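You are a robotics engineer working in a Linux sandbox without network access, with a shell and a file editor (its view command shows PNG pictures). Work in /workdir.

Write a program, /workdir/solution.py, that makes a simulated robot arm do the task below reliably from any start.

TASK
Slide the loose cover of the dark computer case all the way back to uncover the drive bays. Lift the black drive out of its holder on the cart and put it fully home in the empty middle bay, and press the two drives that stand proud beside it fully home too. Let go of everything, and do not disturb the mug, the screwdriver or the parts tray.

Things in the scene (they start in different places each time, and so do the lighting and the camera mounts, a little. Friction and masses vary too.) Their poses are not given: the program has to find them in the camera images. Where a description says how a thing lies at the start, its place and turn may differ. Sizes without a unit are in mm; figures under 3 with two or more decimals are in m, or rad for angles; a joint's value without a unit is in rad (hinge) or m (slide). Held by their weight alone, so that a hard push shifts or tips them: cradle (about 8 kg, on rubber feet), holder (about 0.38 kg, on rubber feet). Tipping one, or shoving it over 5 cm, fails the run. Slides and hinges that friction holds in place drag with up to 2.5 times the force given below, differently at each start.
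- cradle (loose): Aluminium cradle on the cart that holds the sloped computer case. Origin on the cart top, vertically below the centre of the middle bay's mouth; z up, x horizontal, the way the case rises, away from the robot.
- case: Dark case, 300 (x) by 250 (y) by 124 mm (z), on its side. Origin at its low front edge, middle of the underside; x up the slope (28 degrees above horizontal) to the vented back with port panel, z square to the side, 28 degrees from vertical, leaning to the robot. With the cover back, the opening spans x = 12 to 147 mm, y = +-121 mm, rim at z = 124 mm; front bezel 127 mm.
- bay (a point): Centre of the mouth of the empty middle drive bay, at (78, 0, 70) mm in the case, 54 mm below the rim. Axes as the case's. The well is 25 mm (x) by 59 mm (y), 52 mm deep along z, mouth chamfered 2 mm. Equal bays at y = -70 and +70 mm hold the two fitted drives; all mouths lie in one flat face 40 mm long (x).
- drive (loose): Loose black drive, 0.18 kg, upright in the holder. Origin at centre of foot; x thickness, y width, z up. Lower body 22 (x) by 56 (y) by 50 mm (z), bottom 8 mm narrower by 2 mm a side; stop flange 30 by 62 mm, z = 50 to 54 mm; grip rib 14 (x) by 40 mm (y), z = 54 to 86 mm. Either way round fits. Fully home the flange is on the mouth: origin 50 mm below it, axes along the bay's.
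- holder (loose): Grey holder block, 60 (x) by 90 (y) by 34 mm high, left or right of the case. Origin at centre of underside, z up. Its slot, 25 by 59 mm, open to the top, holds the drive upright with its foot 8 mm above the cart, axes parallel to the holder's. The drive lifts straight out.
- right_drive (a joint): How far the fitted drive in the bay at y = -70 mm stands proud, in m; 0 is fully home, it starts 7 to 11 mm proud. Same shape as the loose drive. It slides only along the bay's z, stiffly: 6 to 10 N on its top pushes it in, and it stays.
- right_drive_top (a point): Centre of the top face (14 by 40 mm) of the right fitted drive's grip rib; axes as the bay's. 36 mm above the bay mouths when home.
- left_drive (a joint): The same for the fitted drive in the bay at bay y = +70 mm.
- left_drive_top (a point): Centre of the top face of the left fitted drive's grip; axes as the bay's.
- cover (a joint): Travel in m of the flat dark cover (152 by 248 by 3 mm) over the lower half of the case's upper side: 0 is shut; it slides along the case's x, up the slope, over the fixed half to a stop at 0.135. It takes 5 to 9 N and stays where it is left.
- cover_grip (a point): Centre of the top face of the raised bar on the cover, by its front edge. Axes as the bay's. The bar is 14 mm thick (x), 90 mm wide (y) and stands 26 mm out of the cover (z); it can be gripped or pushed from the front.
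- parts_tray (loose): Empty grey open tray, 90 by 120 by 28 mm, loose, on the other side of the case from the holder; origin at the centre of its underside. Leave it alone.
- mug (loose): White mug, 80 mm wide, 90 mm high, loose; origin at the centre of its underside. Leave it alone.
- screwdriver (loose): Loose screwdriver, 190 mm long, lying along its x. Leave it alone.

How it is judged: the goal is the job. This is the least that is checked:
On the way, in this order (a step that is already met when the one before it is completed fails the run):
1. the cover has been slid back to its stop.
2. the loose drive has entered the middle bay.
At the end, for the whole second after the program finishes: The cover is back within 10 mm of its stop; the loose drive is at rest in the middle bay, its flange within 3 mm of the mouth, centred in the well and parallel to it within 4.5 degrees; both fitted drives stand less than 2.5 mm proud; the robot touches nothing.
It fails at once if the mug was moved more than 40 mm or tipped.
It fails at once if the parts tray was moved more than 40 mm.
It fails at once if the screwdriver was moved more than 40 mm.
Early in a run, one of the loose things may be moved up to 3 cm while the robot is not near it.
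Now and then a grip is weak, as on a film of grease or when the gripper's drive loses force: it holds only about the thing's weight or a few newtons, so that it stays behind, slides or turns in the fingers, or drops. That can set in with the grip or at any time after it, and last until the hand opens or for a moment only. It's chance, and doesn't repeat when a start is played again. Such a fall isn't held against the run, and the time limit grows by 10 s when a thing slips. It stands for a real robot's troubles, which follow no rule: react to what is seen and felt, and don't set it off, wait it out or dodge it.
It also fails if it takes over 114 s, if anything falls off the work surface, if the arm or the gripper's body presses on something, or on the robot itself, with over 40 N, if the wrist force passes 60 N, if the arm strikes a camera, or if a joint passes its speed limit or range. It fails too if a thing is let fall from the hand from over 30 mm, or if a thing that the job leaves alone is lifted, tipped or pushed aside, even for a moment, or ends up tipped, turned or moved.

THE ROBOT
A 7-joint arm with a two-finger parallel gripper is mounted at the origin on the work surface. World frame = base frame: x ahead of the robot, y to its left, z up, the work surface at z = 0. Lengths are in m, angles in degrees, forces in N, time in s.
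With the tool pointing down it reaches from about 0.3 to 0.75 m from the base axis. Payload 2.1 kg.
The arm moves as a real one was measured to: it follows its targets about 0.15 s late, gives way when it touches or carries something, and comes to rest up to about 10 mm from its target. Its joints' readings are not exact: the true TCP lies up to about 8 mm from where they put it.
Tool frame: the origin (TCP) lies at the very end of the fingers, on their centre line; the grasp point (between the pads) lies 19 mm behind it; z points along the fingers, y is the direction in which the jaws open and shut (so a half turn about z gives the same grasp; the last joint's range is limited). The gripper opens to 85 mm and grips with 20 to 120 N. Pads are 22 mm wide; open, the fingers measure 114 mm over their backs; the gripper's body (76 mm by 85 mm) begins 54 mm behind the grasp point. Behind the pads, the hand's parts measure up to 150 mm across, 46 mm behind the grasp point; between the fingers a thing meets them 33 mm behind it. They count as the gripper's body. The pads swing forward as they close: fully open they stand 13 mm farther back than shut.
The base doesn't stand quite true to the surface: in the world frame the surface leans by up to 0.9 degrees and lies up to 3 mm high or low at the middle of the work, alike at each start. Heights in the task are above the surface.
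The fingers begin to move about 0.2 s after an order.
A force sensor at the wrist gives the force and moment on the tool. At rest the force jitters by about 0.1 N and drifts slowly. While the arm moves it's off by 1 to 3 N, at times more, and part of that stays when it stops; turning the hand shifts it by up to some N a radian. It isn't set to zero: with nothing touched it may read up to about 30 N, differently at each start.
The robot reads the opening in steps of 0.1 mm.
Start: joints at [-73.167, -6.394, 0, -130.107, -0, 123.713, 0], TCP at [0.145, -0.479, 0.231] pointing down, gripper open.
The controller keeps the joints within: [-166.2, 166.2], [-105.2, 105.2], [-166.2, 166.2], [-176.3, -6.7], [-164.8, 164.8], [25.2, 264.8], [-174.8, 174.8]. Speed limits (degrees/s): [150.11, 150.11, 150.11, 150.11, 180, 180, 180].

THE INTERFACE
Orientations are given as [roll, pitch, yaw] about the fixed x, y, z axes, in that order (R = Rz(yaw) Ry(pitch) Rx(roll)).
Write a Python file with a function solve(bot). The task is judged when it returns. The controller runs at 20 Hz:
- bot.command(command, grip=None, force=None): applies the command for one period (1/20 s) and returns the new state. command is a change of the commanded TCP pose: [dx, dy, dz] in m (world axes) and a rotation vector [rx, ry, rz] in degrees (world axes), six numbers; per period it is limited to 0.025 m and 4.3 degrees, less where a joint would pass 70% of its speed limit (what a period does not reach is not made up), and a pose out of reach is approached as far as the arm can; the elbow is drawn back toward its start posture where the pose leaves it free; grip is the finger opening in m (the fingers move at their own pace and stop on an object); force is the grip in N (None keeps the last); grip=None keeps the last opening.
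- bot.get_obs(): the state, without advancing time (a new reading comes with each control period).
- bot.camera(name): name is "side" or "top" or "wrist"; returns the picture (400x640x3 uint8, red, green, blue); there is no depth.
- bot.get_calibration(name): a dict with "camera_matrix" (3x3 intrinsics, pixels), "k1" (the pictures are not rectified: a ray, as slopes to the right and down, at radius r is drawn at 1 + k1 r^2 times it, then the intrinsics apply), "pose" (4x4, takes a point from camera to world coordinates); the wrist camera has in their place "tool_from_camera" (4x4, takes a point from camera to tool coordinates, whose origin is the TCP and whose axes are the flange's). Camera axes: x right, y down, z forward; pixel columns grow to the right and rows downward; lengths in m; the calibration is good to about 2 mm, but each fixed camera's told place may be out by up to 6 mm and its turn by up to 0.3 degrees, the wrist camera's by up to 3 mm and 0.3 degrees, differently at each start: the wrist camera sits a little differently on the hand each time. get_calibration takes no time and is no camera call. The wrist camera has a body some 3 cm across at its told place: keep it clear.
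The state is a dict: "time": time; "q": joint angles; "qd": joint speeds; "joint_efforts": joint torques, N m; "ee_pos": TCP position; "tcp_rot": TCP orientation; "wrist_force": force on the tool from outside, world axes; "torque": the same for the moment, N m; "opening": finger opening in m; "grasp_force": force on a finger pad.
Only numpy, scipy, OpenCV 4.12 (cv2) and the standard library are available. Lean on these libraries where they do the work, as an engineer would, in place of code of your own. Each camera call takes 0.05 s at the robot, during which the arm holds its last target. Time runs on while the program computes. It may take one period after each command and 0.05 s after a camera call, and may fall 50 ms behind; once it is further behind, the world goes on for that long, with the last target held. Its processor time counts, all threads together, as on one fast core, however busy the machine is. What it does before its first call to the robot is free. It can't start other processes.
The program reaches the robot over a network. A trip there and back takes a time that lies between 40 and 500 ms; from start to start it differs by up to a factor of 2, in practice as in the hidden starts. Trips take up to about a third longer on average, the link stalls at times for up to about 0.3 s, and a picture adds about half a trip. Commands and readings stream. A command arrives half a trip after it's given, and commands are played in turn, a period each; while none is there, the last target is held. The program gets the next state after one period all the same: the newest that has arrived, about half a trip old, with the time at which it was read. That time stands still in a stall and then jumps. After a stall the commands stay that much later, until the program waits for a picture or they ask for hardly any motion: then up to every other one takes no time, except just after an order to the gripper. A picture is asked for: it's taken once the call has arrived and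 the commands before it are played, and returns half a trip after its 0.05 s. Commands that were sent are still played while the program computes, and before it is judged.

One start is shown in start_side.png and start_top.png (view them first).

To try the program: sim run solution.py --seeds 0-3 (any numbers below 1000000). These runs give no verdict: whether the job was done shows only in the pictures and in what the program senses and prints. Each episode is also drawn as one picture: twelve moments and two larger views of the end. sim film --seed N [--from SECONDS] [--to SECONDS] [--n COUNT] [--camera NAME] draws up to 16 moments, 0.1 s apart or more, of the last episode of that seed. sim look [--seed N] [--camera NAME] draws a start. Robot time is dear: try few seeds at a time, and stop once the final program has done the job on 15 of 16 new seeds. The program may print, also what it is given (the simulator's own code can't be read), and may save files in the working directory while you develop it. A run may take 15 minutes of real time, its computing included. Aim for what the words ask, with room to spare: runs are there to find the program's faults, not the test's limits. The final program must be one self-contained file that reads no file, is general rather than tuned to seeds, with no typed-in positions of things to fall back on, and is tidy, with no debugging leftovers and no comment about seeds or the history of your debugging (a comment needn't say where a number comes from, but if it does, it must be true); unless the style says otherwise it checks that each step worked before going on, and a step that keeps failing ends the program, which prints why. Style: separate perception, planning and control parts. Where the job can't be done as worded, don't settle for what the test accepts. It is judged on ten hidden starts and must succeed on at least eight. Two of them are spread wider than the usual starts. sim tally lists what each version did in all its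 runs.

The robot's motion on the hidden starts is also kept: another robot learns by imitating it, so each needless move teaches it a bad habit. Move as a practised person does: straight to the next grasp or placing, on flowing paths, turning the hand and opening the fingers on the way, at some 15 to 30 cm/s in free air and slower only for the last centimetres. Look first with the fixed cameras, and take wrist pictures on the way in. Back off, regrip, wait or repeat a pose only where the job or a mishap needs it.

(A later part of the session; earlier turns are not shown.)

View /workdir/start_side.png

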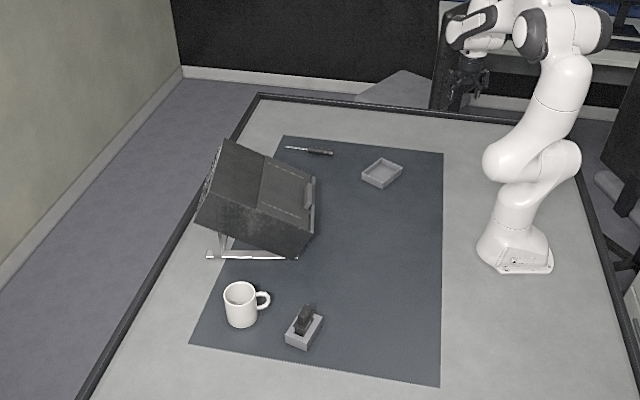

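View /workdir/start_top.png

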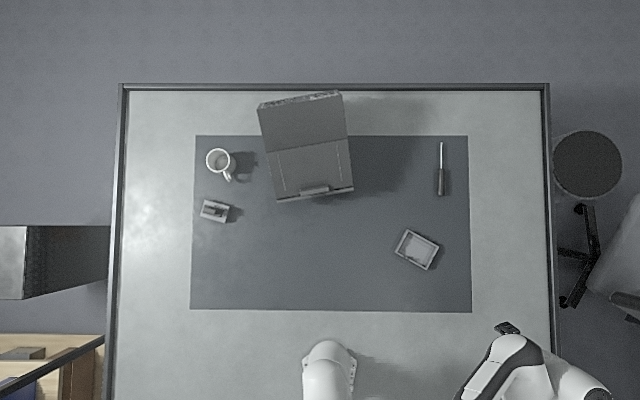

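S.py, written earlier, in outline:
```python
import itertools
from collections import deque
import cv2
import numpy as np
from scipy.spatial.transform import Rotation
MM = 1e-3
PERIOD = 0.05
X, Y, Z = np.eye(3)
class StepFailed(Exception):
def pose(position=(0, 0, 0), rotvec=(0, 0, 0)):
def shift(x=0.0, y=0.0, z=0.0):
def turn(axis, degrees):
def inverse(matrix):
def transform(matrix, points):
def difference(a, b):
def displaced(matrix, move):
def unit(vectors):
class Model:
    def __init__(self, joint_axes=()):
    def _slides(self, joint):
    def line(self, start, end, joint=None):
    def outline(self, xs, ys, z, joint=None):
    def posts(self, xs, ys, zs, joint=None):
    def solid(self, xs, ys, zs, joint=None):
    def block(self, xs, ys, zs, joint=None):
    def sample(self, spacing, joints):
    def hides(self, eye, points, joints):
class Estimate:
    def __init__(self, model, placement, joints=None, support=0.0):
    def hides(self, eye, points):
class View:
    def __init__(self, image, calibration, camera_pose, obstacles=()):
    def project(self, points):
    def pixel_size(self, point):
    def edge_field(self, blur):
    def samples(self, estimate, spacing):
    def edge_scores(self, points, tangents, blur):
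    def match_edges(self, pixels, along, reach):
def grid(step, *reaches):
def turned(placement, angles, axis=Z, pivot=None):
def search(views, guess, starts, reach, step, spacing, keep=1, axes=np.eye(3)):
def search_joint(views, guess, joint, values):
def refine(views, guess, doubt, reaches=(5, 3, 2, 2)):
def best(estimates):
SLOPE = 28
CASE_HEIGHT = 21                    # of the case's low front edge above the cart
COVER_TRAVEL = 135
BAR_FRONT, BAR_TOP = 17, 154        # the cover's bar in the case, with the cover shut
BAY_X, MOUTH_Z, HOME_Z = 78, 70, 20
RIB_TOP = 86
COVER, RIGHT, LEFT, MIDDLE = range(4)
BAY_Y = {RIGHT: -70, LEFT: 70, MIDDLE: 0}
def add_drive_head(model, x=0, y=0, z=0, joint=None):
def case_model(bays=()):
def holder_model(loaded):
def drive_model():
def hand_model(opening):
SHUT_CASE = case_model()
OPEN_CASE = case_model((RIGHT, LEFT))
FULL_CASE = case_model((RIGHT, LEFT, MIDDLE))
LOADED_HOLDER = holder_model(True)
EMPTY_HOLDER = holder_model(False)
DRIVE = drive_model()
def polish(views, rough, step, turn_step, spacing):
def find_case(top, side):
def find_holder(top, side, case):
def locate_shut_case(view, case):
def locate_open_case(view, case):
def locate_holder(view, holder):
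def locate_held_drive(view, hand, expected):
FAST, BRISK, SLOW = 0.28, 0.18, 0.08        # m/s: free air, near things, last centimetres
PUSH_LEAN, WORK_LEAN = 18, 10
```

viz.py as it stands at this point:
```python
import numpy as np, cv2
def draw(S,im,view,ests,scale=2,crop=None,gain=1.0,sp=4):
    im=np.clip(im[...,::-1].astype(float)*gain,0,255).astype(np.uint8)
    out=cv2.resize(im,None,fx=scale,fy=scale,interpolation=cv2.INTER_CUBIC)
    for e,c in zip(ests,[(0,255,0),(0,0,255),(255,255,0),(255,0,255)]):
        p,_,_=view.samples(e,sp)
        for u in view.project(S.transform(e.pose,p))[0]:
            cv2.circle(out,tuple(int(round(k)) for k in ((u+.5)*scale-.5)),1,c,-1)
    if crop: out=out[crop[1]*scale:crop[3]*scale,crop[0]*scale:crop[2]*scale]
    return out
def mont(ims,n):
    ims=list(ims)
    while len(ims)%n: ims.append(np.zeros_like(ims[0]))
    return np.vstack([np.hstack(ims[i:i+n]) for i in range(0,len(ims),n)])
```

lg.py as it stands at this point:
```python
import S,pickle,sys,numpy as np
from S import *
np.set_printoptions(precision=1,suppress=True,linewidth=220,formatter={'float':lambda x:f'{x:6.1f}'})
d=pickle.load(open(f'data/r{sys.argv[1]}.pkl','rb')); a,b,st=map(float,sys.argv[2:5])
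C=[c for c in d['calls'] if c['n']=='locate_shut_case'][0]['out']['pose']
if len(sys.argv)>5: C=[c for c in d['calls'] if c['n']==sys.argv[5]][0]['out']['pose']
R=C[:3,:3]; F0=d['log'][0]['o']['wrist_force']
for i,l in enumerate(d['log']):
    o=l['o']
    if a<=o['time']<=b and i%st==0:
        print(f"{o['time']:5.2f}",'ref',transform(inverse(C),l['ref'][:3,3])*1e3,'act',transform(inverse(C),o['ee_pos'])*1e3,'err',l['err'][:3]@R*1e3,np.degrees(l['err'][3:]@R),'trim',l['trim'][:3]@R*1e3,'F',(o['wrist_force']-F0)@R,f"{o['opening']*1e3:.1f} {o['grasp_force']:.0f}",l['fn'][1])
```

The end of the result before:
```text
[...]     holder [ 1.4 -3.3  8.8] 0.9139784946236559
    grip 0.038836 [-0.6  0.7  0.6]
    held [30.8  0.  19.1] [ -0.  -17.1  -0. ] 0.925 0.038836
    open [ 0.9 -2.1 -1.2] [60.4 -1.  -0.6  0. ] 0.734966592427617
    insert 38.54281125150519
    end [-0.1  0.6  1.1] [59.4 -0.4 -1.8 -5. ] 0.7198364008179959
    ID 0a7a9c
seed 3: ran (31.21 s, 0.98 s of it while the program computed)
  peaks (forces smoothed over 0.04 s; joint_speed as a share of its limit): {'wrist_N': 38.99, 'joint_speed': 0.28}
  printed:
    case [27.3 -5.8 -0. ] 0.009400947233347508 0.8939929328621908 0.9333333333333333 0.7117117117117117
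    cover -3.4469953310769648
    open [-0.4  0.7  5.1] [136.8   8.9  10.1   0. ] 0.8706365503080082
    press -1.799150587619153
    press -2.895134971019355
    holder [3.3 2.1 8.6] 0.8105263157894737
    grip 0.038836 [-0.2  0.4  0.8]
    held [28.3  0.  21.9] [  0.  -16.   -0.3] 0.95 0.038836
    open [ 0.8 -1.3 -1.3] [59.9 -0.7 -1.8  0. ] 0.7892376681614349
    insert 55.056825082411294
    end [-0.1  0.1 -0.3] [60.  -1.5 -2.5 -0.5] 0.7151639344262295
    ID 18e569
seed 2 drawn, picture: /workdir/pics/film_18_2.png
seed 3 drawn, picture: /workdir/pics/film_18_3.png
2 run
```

```bash
cd /workdir; cat > ov.py <<'E'
import S,pickle,sys,numpy as np,cv2
from S import *
from viz import *
def load(s): return pickle.load(open(f'data/r{s}.pkl','rb'))
def P(o): return pose(o["ee_pos"], Rotation.from_euler("xyz", o["tcp_rot"], degrees=True).as_rotvec())
def view(d,p):
    cal=d['cal'][p['n']]
    if p['n']!='wrist': return View(p['im'],cal,cal['pose'])
    return View(p['im'],cal,P(p['o'])@cal['tool_from_camera'],[Estimate(hand_model(p['o']['opening']),P(p['o']))])
def model(c,p):
    n=c['n']
    if 'shut' in n or n=='find_case': return SHUT_CASE
    if 'open' in n: return FULL_CASE if ('inspect' in p['fn']) else OPEN_CASE
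    if 'empty' in n: return EMPTY_HOLDER
    if 'holder' in n: return LOADED_HOLDER
    return DRIVE
if __name__=='__main__':
  d=load(sys.argv[1]);ims=[]
  sel=eval(sys.argv[2]) if len(sys.argv)>2 else range(2,len(d['pics']))
  for i in sel:
    p=d['pics'][i]
    E=[Estimate(model(c,p),c['out']['pose'],c['out']['joints']) for c in d['calls'] if c['pic']==i and isinstance(c['out'],dict)]
    ims.append(draw(S,p['im'],view(d,p),E,1.5,sp=7))
  cv2.imwrite('z.png',mont(ims,2))
E
python3 ov.py 3; python3 lg.py 3 19 30 3
```

View /workdir/z.png

```text
19.38 ref [ -36.6 -302.3  173.1] act [ -37.4 -301.1  175.4] err [   1.9   -1.3   -0.2] [  -0.2    0.2   -0.0] trim [  -0.1    0.8    1.0] F [  -0.5    0.0    0.2] 66.0 0 follow
19.52 ref [ -42.3 -301.1  161.2] act [ -37.4 -301.2  175.4] err [   1.6   -1.2   -0.9] [  -0.3    0.2   -0.1] trim [   0.1    0.7    0.9] F [  -0.4   -0.0    0.2] 66.0 0 follow
19.69 ref [ -51.2 -299.8  143.2] act [ -37.5 -301.0  175.1] err [   1.6   -1.3   -0.8] [  -0.3    0.2   -0.1] trim [   0.3    0.5    0.8] F [  -0.1    0.0    0.6] 66.0 0 follow
19.82 ref [ -58.0 -299.4  130.0] act [ -39.2 -300.4  171.9] err [   1.6   -1.6   -0.9] [  -0.3    0.1    0.0] trim [   0.5    0.3    0.7] F [   0.3   -0.8    0.5] 66.0 0 follow
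19.99 ref [ -63.6 -299.4  119.4] act [ -45.9 -299.2  158.6] err [   1.6   -1.7   -1.1] [  -0.3   -0.2   -0.0] trim [   0.7    0.2    0.6] F [  -0.2    0.2    0.9] 66.0 0 follow
20.08 ref [ -69.2 -299.5  108.8] act [ -52.1 -298.4  147.4] err [   2.1   -1.6   -1.2] [  -0.3   -0.4   -0.1] trim [   0.8    0.1    0.6] F [  -0.5    0.4   -0.1] 66.0 0 run
20.29 ref [ -73.8 -299.6  100.2] act [ -63.1 -298.7  125.9] err [   2.5   -1.0   -1.4] [  -0.3   -0.7   -0.2] trim [   1.0   -0.1    0.4] F [  -1.0    0.4   -0.4] 66.0 0 run
20.42 ref [ -75.6 -299.6   96.7] act [ -66.5 -299.4  118.1] err [   1.7   -0.2   -1.2] [  -0.2   -0.6   -0.2] trim [   1.2   -0.1    0.4] F [  -0.5   -0.4   -0.0] 66.0 0 wait_for_fingers
20.59 ref [ -75.8 -299.6   96.4] act [ -72.2 -299.4  107.4] err [   1.8   -0.0   -0.8] [  -0.1   -0.5   -0.2] trim [   1.2   -0.1    0.4] F [  -0.3    0.3    0.2] 66.0 0 wait_for_fingers
20.74 ref [ -75.8 -299.6   96.4] act [ -76.3 -299.6   99.2] err [   1.6   -0.1   -1.0] [  -0.1   -0.4   -0.2] trim [   1.2   -0.1    0.4] F [  -1.1   -0.3    0.2] 66.0 0 wait_for_fingers
20.89 ref [ -75.8 -299.6   96.4] act [ -77.3 -299.8   96.0] err [   1.5    0.2   -0.0] [  -0.1   -0.3   -0.1] trim [   1.2   -0.1    0.4] F [  -0.4    0.0   -0.1] 61.3 0 wait_for_fingers
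21.04 ref [ -75.8 -299.6   96.4] act [ -77.0 -299.7   95.8] err [   1.3    0.3    0.5] [  -0.0   -0.3   -0.0] trim [   1.2   -0.1    0.4] F [   2.1    1.6    5.2] 39.4 36 wait_for_fingers
21.19 ref [ -75.8 -299.6   96.4] act [ -76.5 -299.9   95.9] err [   0.7    0.2    0.5] [   0.0   -0.2   -0.0] trim [   1.2   -0.1    0.4] F [   0.4    0.7    3.2] 38.8 70 follow
21.30 ref [ -74.6 -299.6   98.6] act [ -76.5 -299.8   95.9] err [   0.8    0.2    0.5] [   0.0   -0.2    0.1] trim [   1.3   -0.1    0.4] F [   0.9    0.5    4.6] 38.8 70 follow
21.44 ref [ -70.3 -299.5  106.8] act [ -76.5 -299.9   95.8] err [   0.7    0.3    0.5] [   0.0   -0.2    0.2] trim [   1.4   -0.0    0.5] F [   0.9    0.5    5.2] 38.8 70 follow
21.62 ref [ -62.0 -299.4  122.3] act [ -76.4 -300.0   95.9] err [   0.7    0.4    0.5] [  -0.0   -0.1    0.2] trim [   1.4    0.0    0.5] F [  -0.4    0.1    3.2] 38.8 70 follow
21.79 ref [ -50.1 -298.5  144.0] act [ -74.8 -299.6   96.8] err [   0.2    0.3    0.2] [  -0.0   -0.1    0.2] trim [   1.5    0.0    0.6] F [  -1.2    0.0   -1.5] 38.8 70 follow
21.93 ref [ -33.4 -289.6  165.3] act [ -70.8 -299.1  103.0] err [  -1.0   -0.3    0.6] [  -0.1    0.1    0.2] trim [   1.4    0.0    0.6] F [  -2.7    0.9   -1.7] 38.8 70 follow
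22.07 ref [ -11.0 -267.8  182.3] act [ -60.6 -299.7  118.2] err [  -1.7   -0.3    0.6] [  -0.2    0.0    0.2] trim [   1.3   -0.0    0.6] F [  -1.3    0.5   -2.6] 38.8 70 follow
22.24 ref [  13.5 -241.2  197.8] act [ -40.9 -298.3  145.3] err [  -4.8    1.0    3.0] [  -0.2    0.5    0.1] trim [   1.1    0.0    0.8] F [  -2.2   -0.4   -0.6] 38.8 70 follow
22.38 ref [  37.5 -214.0  212.7] act [ -22.2 -288.7  163.7] err [  -7.2    2.5    5.5] [   0.1    0.7    0.3] trim [   0.8    0.1    1.0] F [  -1.3   -0.0   -0.7] 38.8 71 follow
22.54 ref [  55.2 -182.5  222.8] act [   3.2 -261.0  182.0] err [  -7.5    1.6    4.1] [   0.0   -0.6    0.6] trim [   0.5    0.2    1.1] F [   0.6   -0.4   -0.2] 38.8 71 follow
22.68 ref [  62.9 -144.0  225.2] act [  24.2 -234.0  195.1] err [  -7.2   -1.0    5.0] [  -0.2   -1.5    1.0] trim [   0.3    0.2    1.3] F [  -0.8   -0.9   -0.3] 38.8 71 follow
22.83 ref [  66.9 -102.8  224.8] act [  46.1 -203.2  211.2] err [  -3.6   -2.6    5.5] [  -0.3   -2.1    1.3] trim [   0.2    0.1    1.5] F [  -1.0   -1.1   -0.6] 38.8 71 follow
22.98 ref [  70.7  -62.3  223.6] act [  58.4 -169.9  221.4] err [  -0.3   -0.5    3.6] [  -0.1   -1.9    1.0] trim [   0.1    0.1    1.6] F [  -0.9   -0.6   -0.2] 38.8 71 follow
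23.12 ref [  73.3  -29.8  216.2] act [  62.4 -129.9  223.4] err [   1.4   -0.4    1.9] [  -0.3   -1.1   -0.0] trim [   0.2    0.1    1.7] F [  -0.6    0.0   -1.1] 38.8 71 follow
23.27 ref [  74.2  -10.6  199.4] act [  64.8  -88.1  222.6] err [   3.3    0.3    1.9] [  -0.5   -0.9   -0.6] trim [   0.2    0.1    1.7] F [  -0.1    0.1   -0.9] 38.8 71 settle
23.43 ref [  74.2   -0.6  185.4] act [  66.2  -47.2  221.7] err [   5.0    0.5    1.3] [  -0.4   -0.7   -0.8] trim [   0.4    0.0    1.8] F [  -0.1    0.9   -1.6] 38.8 71 settle
23.59 ref [  74.3    2.1  181.4] act [  65.4  -19.3  216.4] err [   7.5   -2.6   -4.0] [  -0.1   -0.4   -0.8] trim [   0.6   -0.0    1.7] F [  -1.4    1.0   -0.4] 38.8 71 settle
23.73 ref [  74.3    2.2  181.3] act [  64.4   -7.7  202.0] err [   9.5   -3.9   -3.5] [   0.3   -0.3   -0.7] trim [   1.1   -0.2    1.5] F [  -1.4    0.6   -1.1] 38.8 71 settle
23.89 ref [  74.3    2.2  181.3] act [  66.6   -0.6  183.6] err [   8.7   -0.2   -0.2] [   0.3   -0.4   -0.4] trim [   1.1   -0.2    1.5] F [  -0.5    1.2   -1.7] 38.8 71 settle
24.01 ref [  74.3    2.2  181.3] act [  69.4    1.7  178.3] err [   5.4    0.8    2.4] [   0.0   -0.5   -0.2] trim [   1.1   -0.2    1.5] F [  -0.8    0.4   -1.7] 38.8 71 settle
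24.19 ref [  74.3    2.2  181.3] act [  72.6    1.6  178.8] err [   2.1    0.5    2.7] [  -0.1   -0.4   -0.0] trim [   1.1   -0.2    1.5] F [  -1.0   -0.0   -1.0] 38.8 71 settle
24.97 ref [  74.1    2.2  180.6] act [  73.0    2.0  179.2] err [   1.2    0.2    2.1] [  -0.1   -0.3    0.0] trim [   1.2   -0.2    1.6] F [  -1.3    0.1   -1.1] 38.8 71 follow
25.08 ref [  72.9    1.9  176.2] act [  73.0    2.0  179.2] err [   1.2    0.2    1.9] [  -0.1   -0.2    0.0] trim [   1.4   -0.2    1.9] F [  -1.3    0.1   -1.0] 38.8 71 follow
25.26 ref [  70.7    1.6  168.1] act [  73.0    2.0  179.2] err [   0.8    0.2    0.4] [  -0.1    0.3    0.0] trim [   1.5   -0.2    2.0] F [  -1.2   -0.1   -1.1] 38.8 71 follow
25.42 ref [  68.4    1.1  159.3] act [  72.4    1.9  179.2] err [   0.8    0.1    0.4] [  -0.1    0.3    0.0] trim [   1.6   -0.2    2.0] F [  -1.3    0.4   -0.7] 38.8 71 follow
25.57 ref [  66.0    0.7  150.6] act [  69.5    1.1  176.8] err [   2.3    0.4   -0.5] [  -0.0    0.1    0.1] trim [   1.8   -0.1    2.0] F [  -1.1    0.3   -0.1] 38.8 71 follow
25.68 ref [  63.6    0.3  141.8] act [  67.7    0.5  172.2] err [   3.8    1.1   -1.3] [   0.1   -0.1    0.1] trim [   2.2   -0.0    1.8] F [  -0.8   -0.4   -0.1] 38.8 71 follow
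25.87 ref [  61.3   -0.2  133.2] act [  65.2   -0.7  159.9] err [   3.5    1.6   -0.9] [   0.2    0.1    0.1] trim [   2.5    0.1    1.7] F [  -1.2   -0.3   -0.7] 38.8 71 line_up
25.98 ref [  59.8   -0.4  127.4] act [  63.9   -1.1  152.6] err [   2.6    1.9   -0.0] [   0.2    0.3    0.1] trim [   2.8    0.3    1.7] F [  -1.4   -0.2   -1.5] 38.8 71 line_up
26.11 ref [  59.3   -0.5  125.7] act [  62.4   -1.6  144.3] err [   2.2    2.0    0.3] [   0.3    0.4    0.1] trim [   3.1    0.5    1.7] F [  -1.4    0.9   -1.0] 38.8 71 push
26.29 ref [  59.3   -0.5  124.0] act [  60.6   -2.2  133.8] err [   1.4    2.1    0.6] [   0.4    0.4   -0.1] trim [   3.1    0.5    1.7] F [  -0.7    0.2   -1.3] 38.8 71 push
26.47 ref [  59.2   -0.6  117.9] act [  60.0   -2.1  125.8] err [   0.2    1.8    1.2] [   0.3    0.6   -0.1] trim [   3.1    0.5    1.7] F [  -0.8    0.1   -1.5] 38.8 71 push
26.62 ref [  59.0   -0.6  109.2] act [  60.4   -1.7  123.7] err [  -0.9    1.2   -0.0] [   0.3    0.6   -0.1] trim [   3.1    0.5    1.7] F [  -1.5   -0.3    0.3] 38.8 71 push
26.74 ref [  58.8   -0.6  100.2] act [  60.4   -1.6  123.6] err [  -1.2    1.1    0.1] [   0.3    0.4   -0.1] trim [   3.1    0.5    1.7] F [  -1.5   -0.1    2.0] 38.8 71 push
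26.92 ref [  58.6   -0.7   91.3] act [  60.5   -1.6  123.1] err [  -1.1    1.0    0.1] [   0.3    0.4   -0.1] trim [   3.1    0.5    1.7] F [  -1.6    0.3   12.0] 38.8 72 push
27.06 ref [  58.5   -0.7   83.9] act [  60.6   -1.5  122.7] err [  -1.3    0.9    0.0] [   0.4    0.4   -0.2] trim [   3.1    0.5    1.7] F [  -1.8    0.5   21.1] 38.8 73 push
27.19 ref [  58.5   -0.7   85.6] act [  60.7   -1.4  122.5] err [  -1.5    0.9   -4.5] [   0.5    0.4   -0.3] trim [   3.1    0.5    1.7] F [  -2.0    0.8   28.9] 38.8 74 unload
27.32 ref [  58.7   -0.7   95.3] act [  60.9   -1.4  122.2] err [  -1.8    0.8  -13.1] [   0.5    0.3   -0.3] trim [   3.1    0.5    1.7] F [  -1.8    1.1   36.0] 38.8 74 unload
27.52 ref [  59.0   -0.6  111.4] act [  61.1   -1.4  122.2] err [  -2.3    0.7  -21.9] [   0.6   -0.0   -0.3] trim [   3.1    0.5    1.7] F [  -1.2    1.2   37.3] 38.8 75 wait_for_fingers
27.62 ref [  59.2   -0.5  121.1] act [  59.4   -1.6  117.3] err [  -1.8    0.7  -15.0] [   0.7   -0.1   -0.4] trim [   3.1    0.5    1.7] F [   3.9    0.8   41.8] 49.5 24 wait_for_fingers
27.78 ref [  59.3   -0.5  122.7] act [  61.0   -1.9  116.5] err [  -1.4    1.3   -0.2] [   0.6   -0.2   -0.2] trim [   3.1    0.5    1.7] F [   1.9   -0.5   12.2] 56.0 6 wait_for_fingers
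27.97 ref [  59.2   -0.5  121.5] act [  61.7   -1.3  117.5] err [  -2.5    1.0   -0.1] [   0.3   -0.1   -0.1] trim [   2.9    0.6    1.7] F [  -0.4   -0.0    0.3] 56.0 0 follow
28.10 ref [  60.0   -0.6  117.2] act [  62.2   -0.9  119.3] err [  -2.7    0.4    0.1] [   0.3   -0.0   -0.1] trim [   2.7    0.6    1.7] F [  -0.5   -0.1   -0.2] 56.0 0 follow
28.27 ref [  65.4   -0.5  122.3] act [  62.8   -1.0  121.6] err [  -3.6    0.4    0.0] [   0.3    0.2   -0.1] trim [   2.3    0.7    1.7] F [  -0.6   -0.1    0.4] 56.0 0 follow
28.42 ref [  75.4   -0.4  141.8] act [  61.5   -1.1  121.2] err [  -2.8    0.5    0.0] [   0.2    0.1   -0.1] trim [   1.9    0.7    1.7] F [  -0.2    0.1    0.3] 56.0 0 settle
28.56 ref [  84.3   -0.3  160.4] act [  62.2   -1.1  118.7] err [  -1.9    0.7   -0.3] [   0.2    0.3   -0.1] trim [   1.6    0.8    1.7] F [  -0.6    0.1   -0.2] 56.0 0 settle
28.68 ref [  87.9   -0.3  168.0] act [  68.2   -0.3  117.9] err [  -3.4   -0.2    2.2] [   0.0    0.1   -0.1] trim [   1.4    0.8    1.8] F [  -0.8    0.4   -1.4] 56.0 0 settle
28.85 ref [  88.2   -0.3  168.6] act [  82.7    0.5  134.7] err [  -7.9   -0.9    4.9] [   0.0    0.2   -0.1] trim [   0.9    0.8    2.1] F [  -0.6    0.0   -0.4] 56.0 0 settle
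29.02 ref [  88.2   -0.3  168.6] act [  90.7    0.1  161.2] err [  -7.7   -0.7    2.4] [   0.2   -0.5   -0.2] trim [   0.7    0.8    2.2] F [   0.2   -0.1    0.7] 56.0 0 settle
29.16 ref [  88.2   -0.3  168.6] act [  88.3   -0.4  171.5] err [  -1.4    0.0   -1.1] [   0.3   -1.1   -0.2] trim [   0.7    0.8    2.2] F [  -0.9    0.2    0.8] 56.0 0 settle
```

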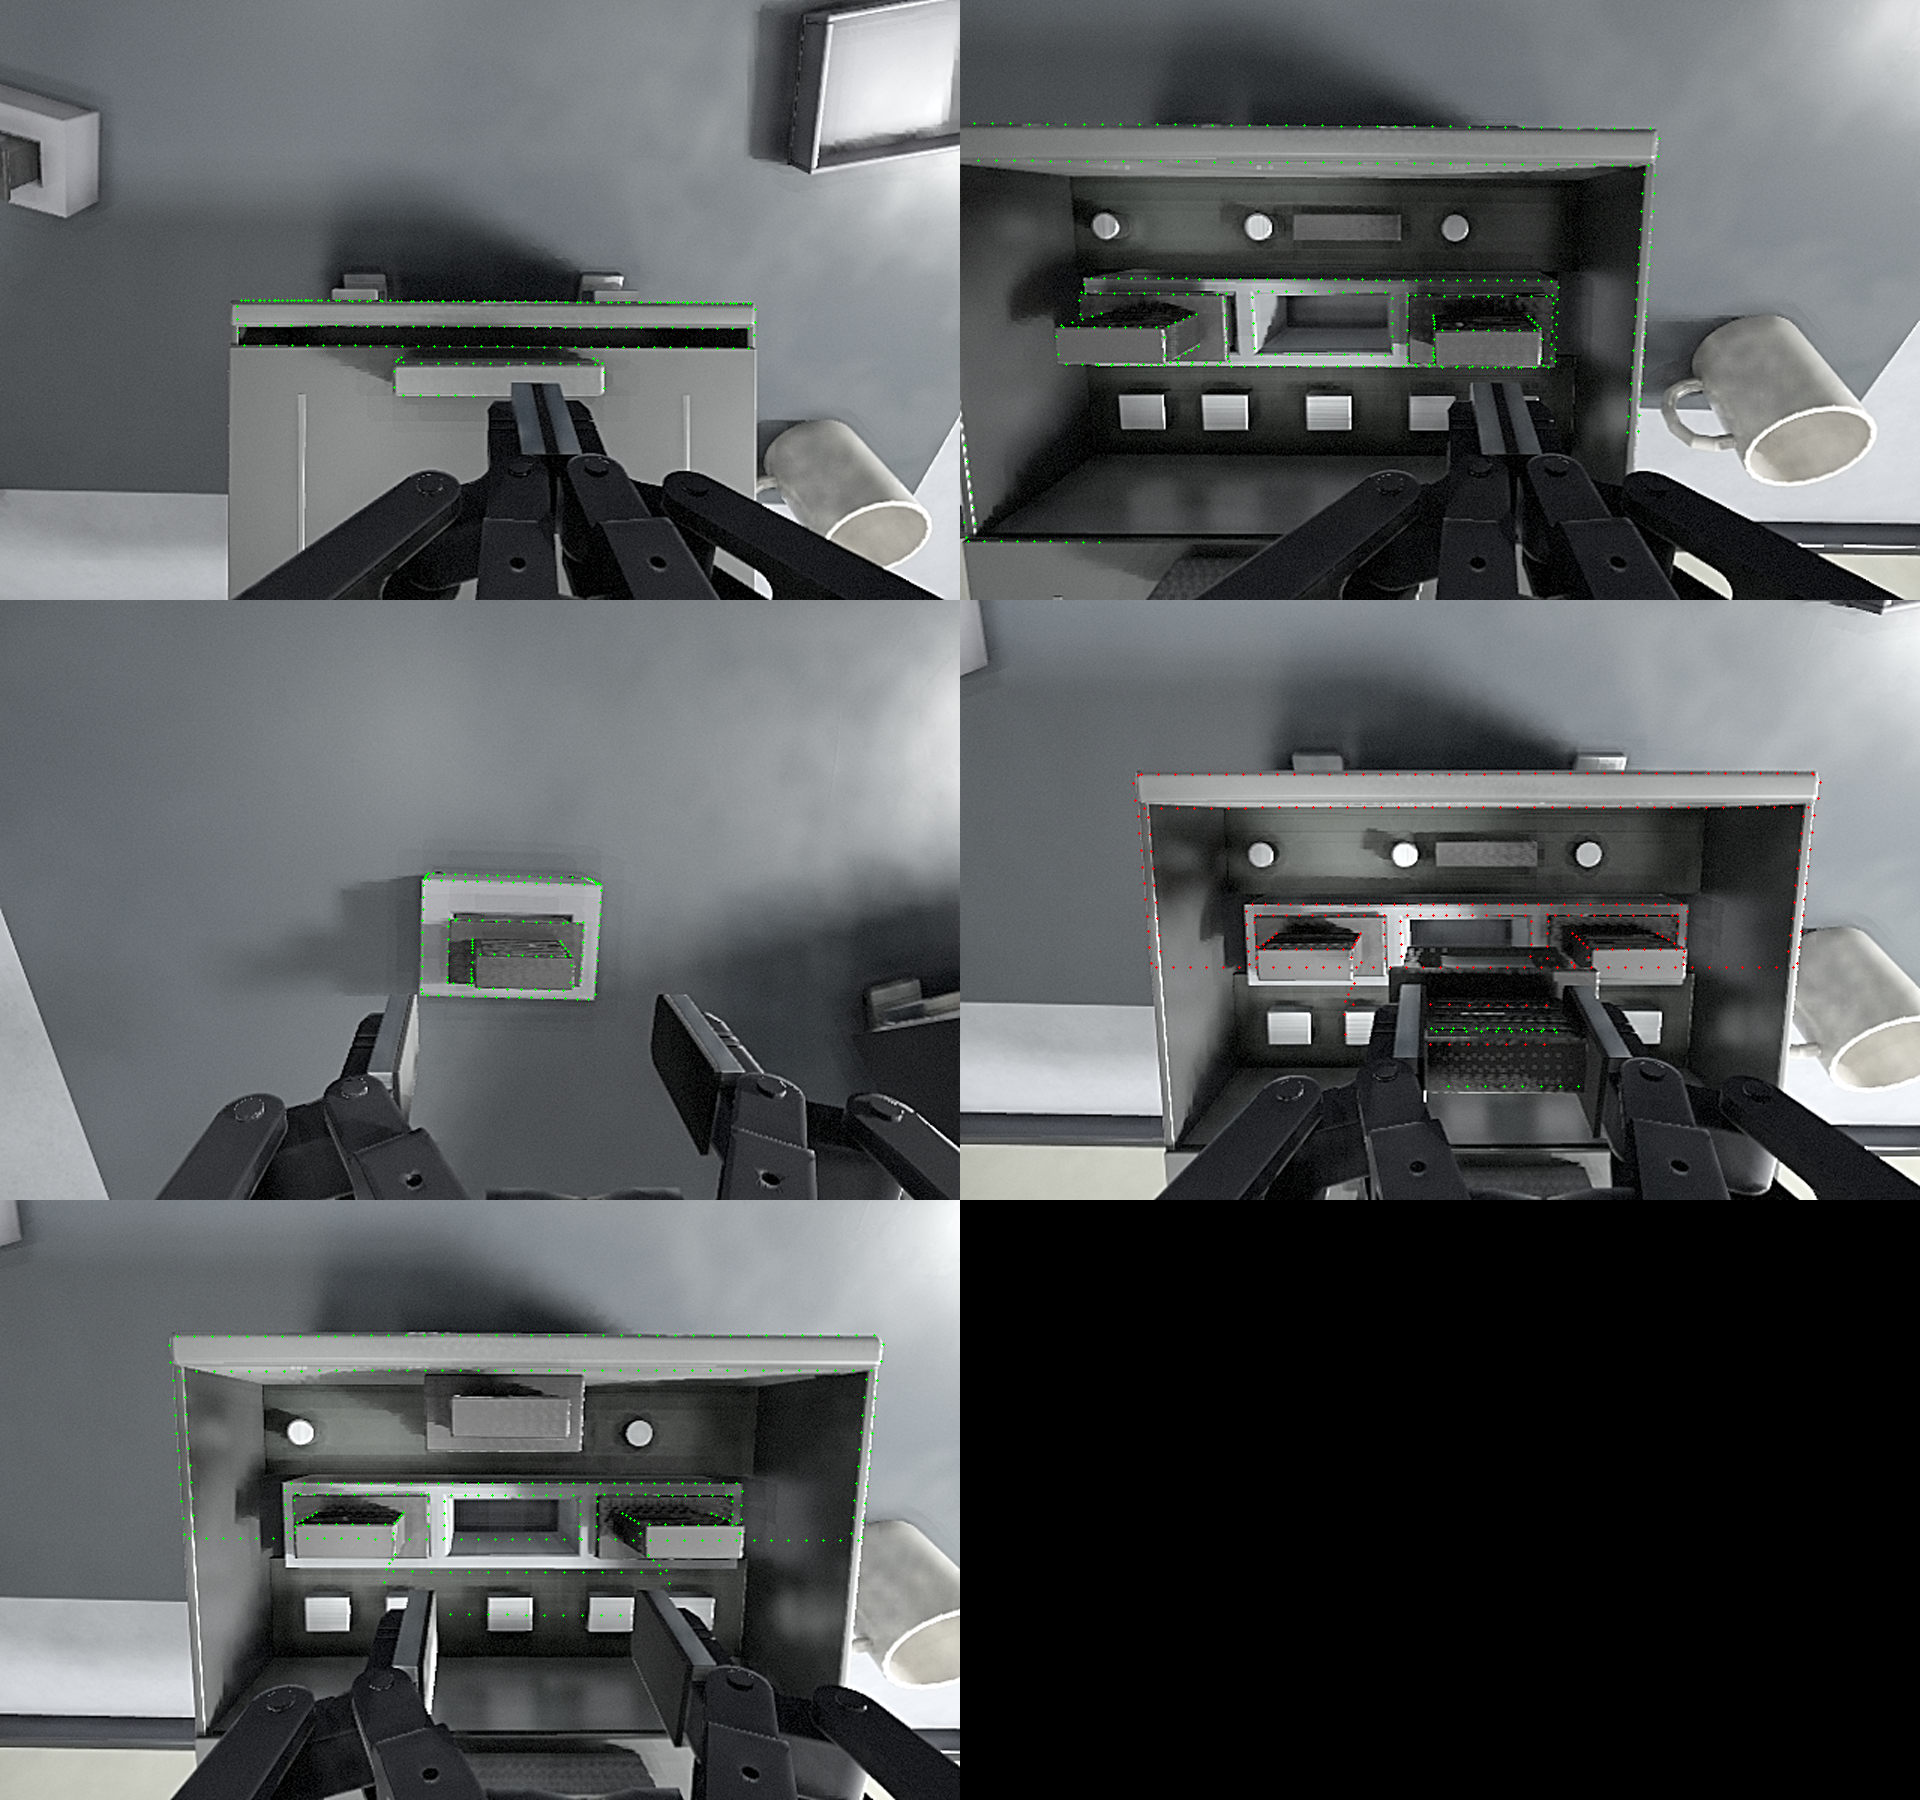

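```bash
cd /workdir; cat > t5.py <<'E'
from ov import *
ims=[]
for s in sys.argv[1:]:
    d=load(s);c=[c for c in d['calls'] if 'held' in c['n']][0];p=d['pics'][c['pic']];v=view(d,p)
    g=(255*(p['im']/255)**.55).astype('u1')
    for E in([],[Estimate(DRIVE,P(p['o'])@inverse(GRASP))]): ims.append(draw(S,g,v,E,5,(240,200,440,360),sp=3))
cv2.imwrite('z.png',mont(ims,2))
E
python3 t5.py 2 3
```

View /workdir/z.png

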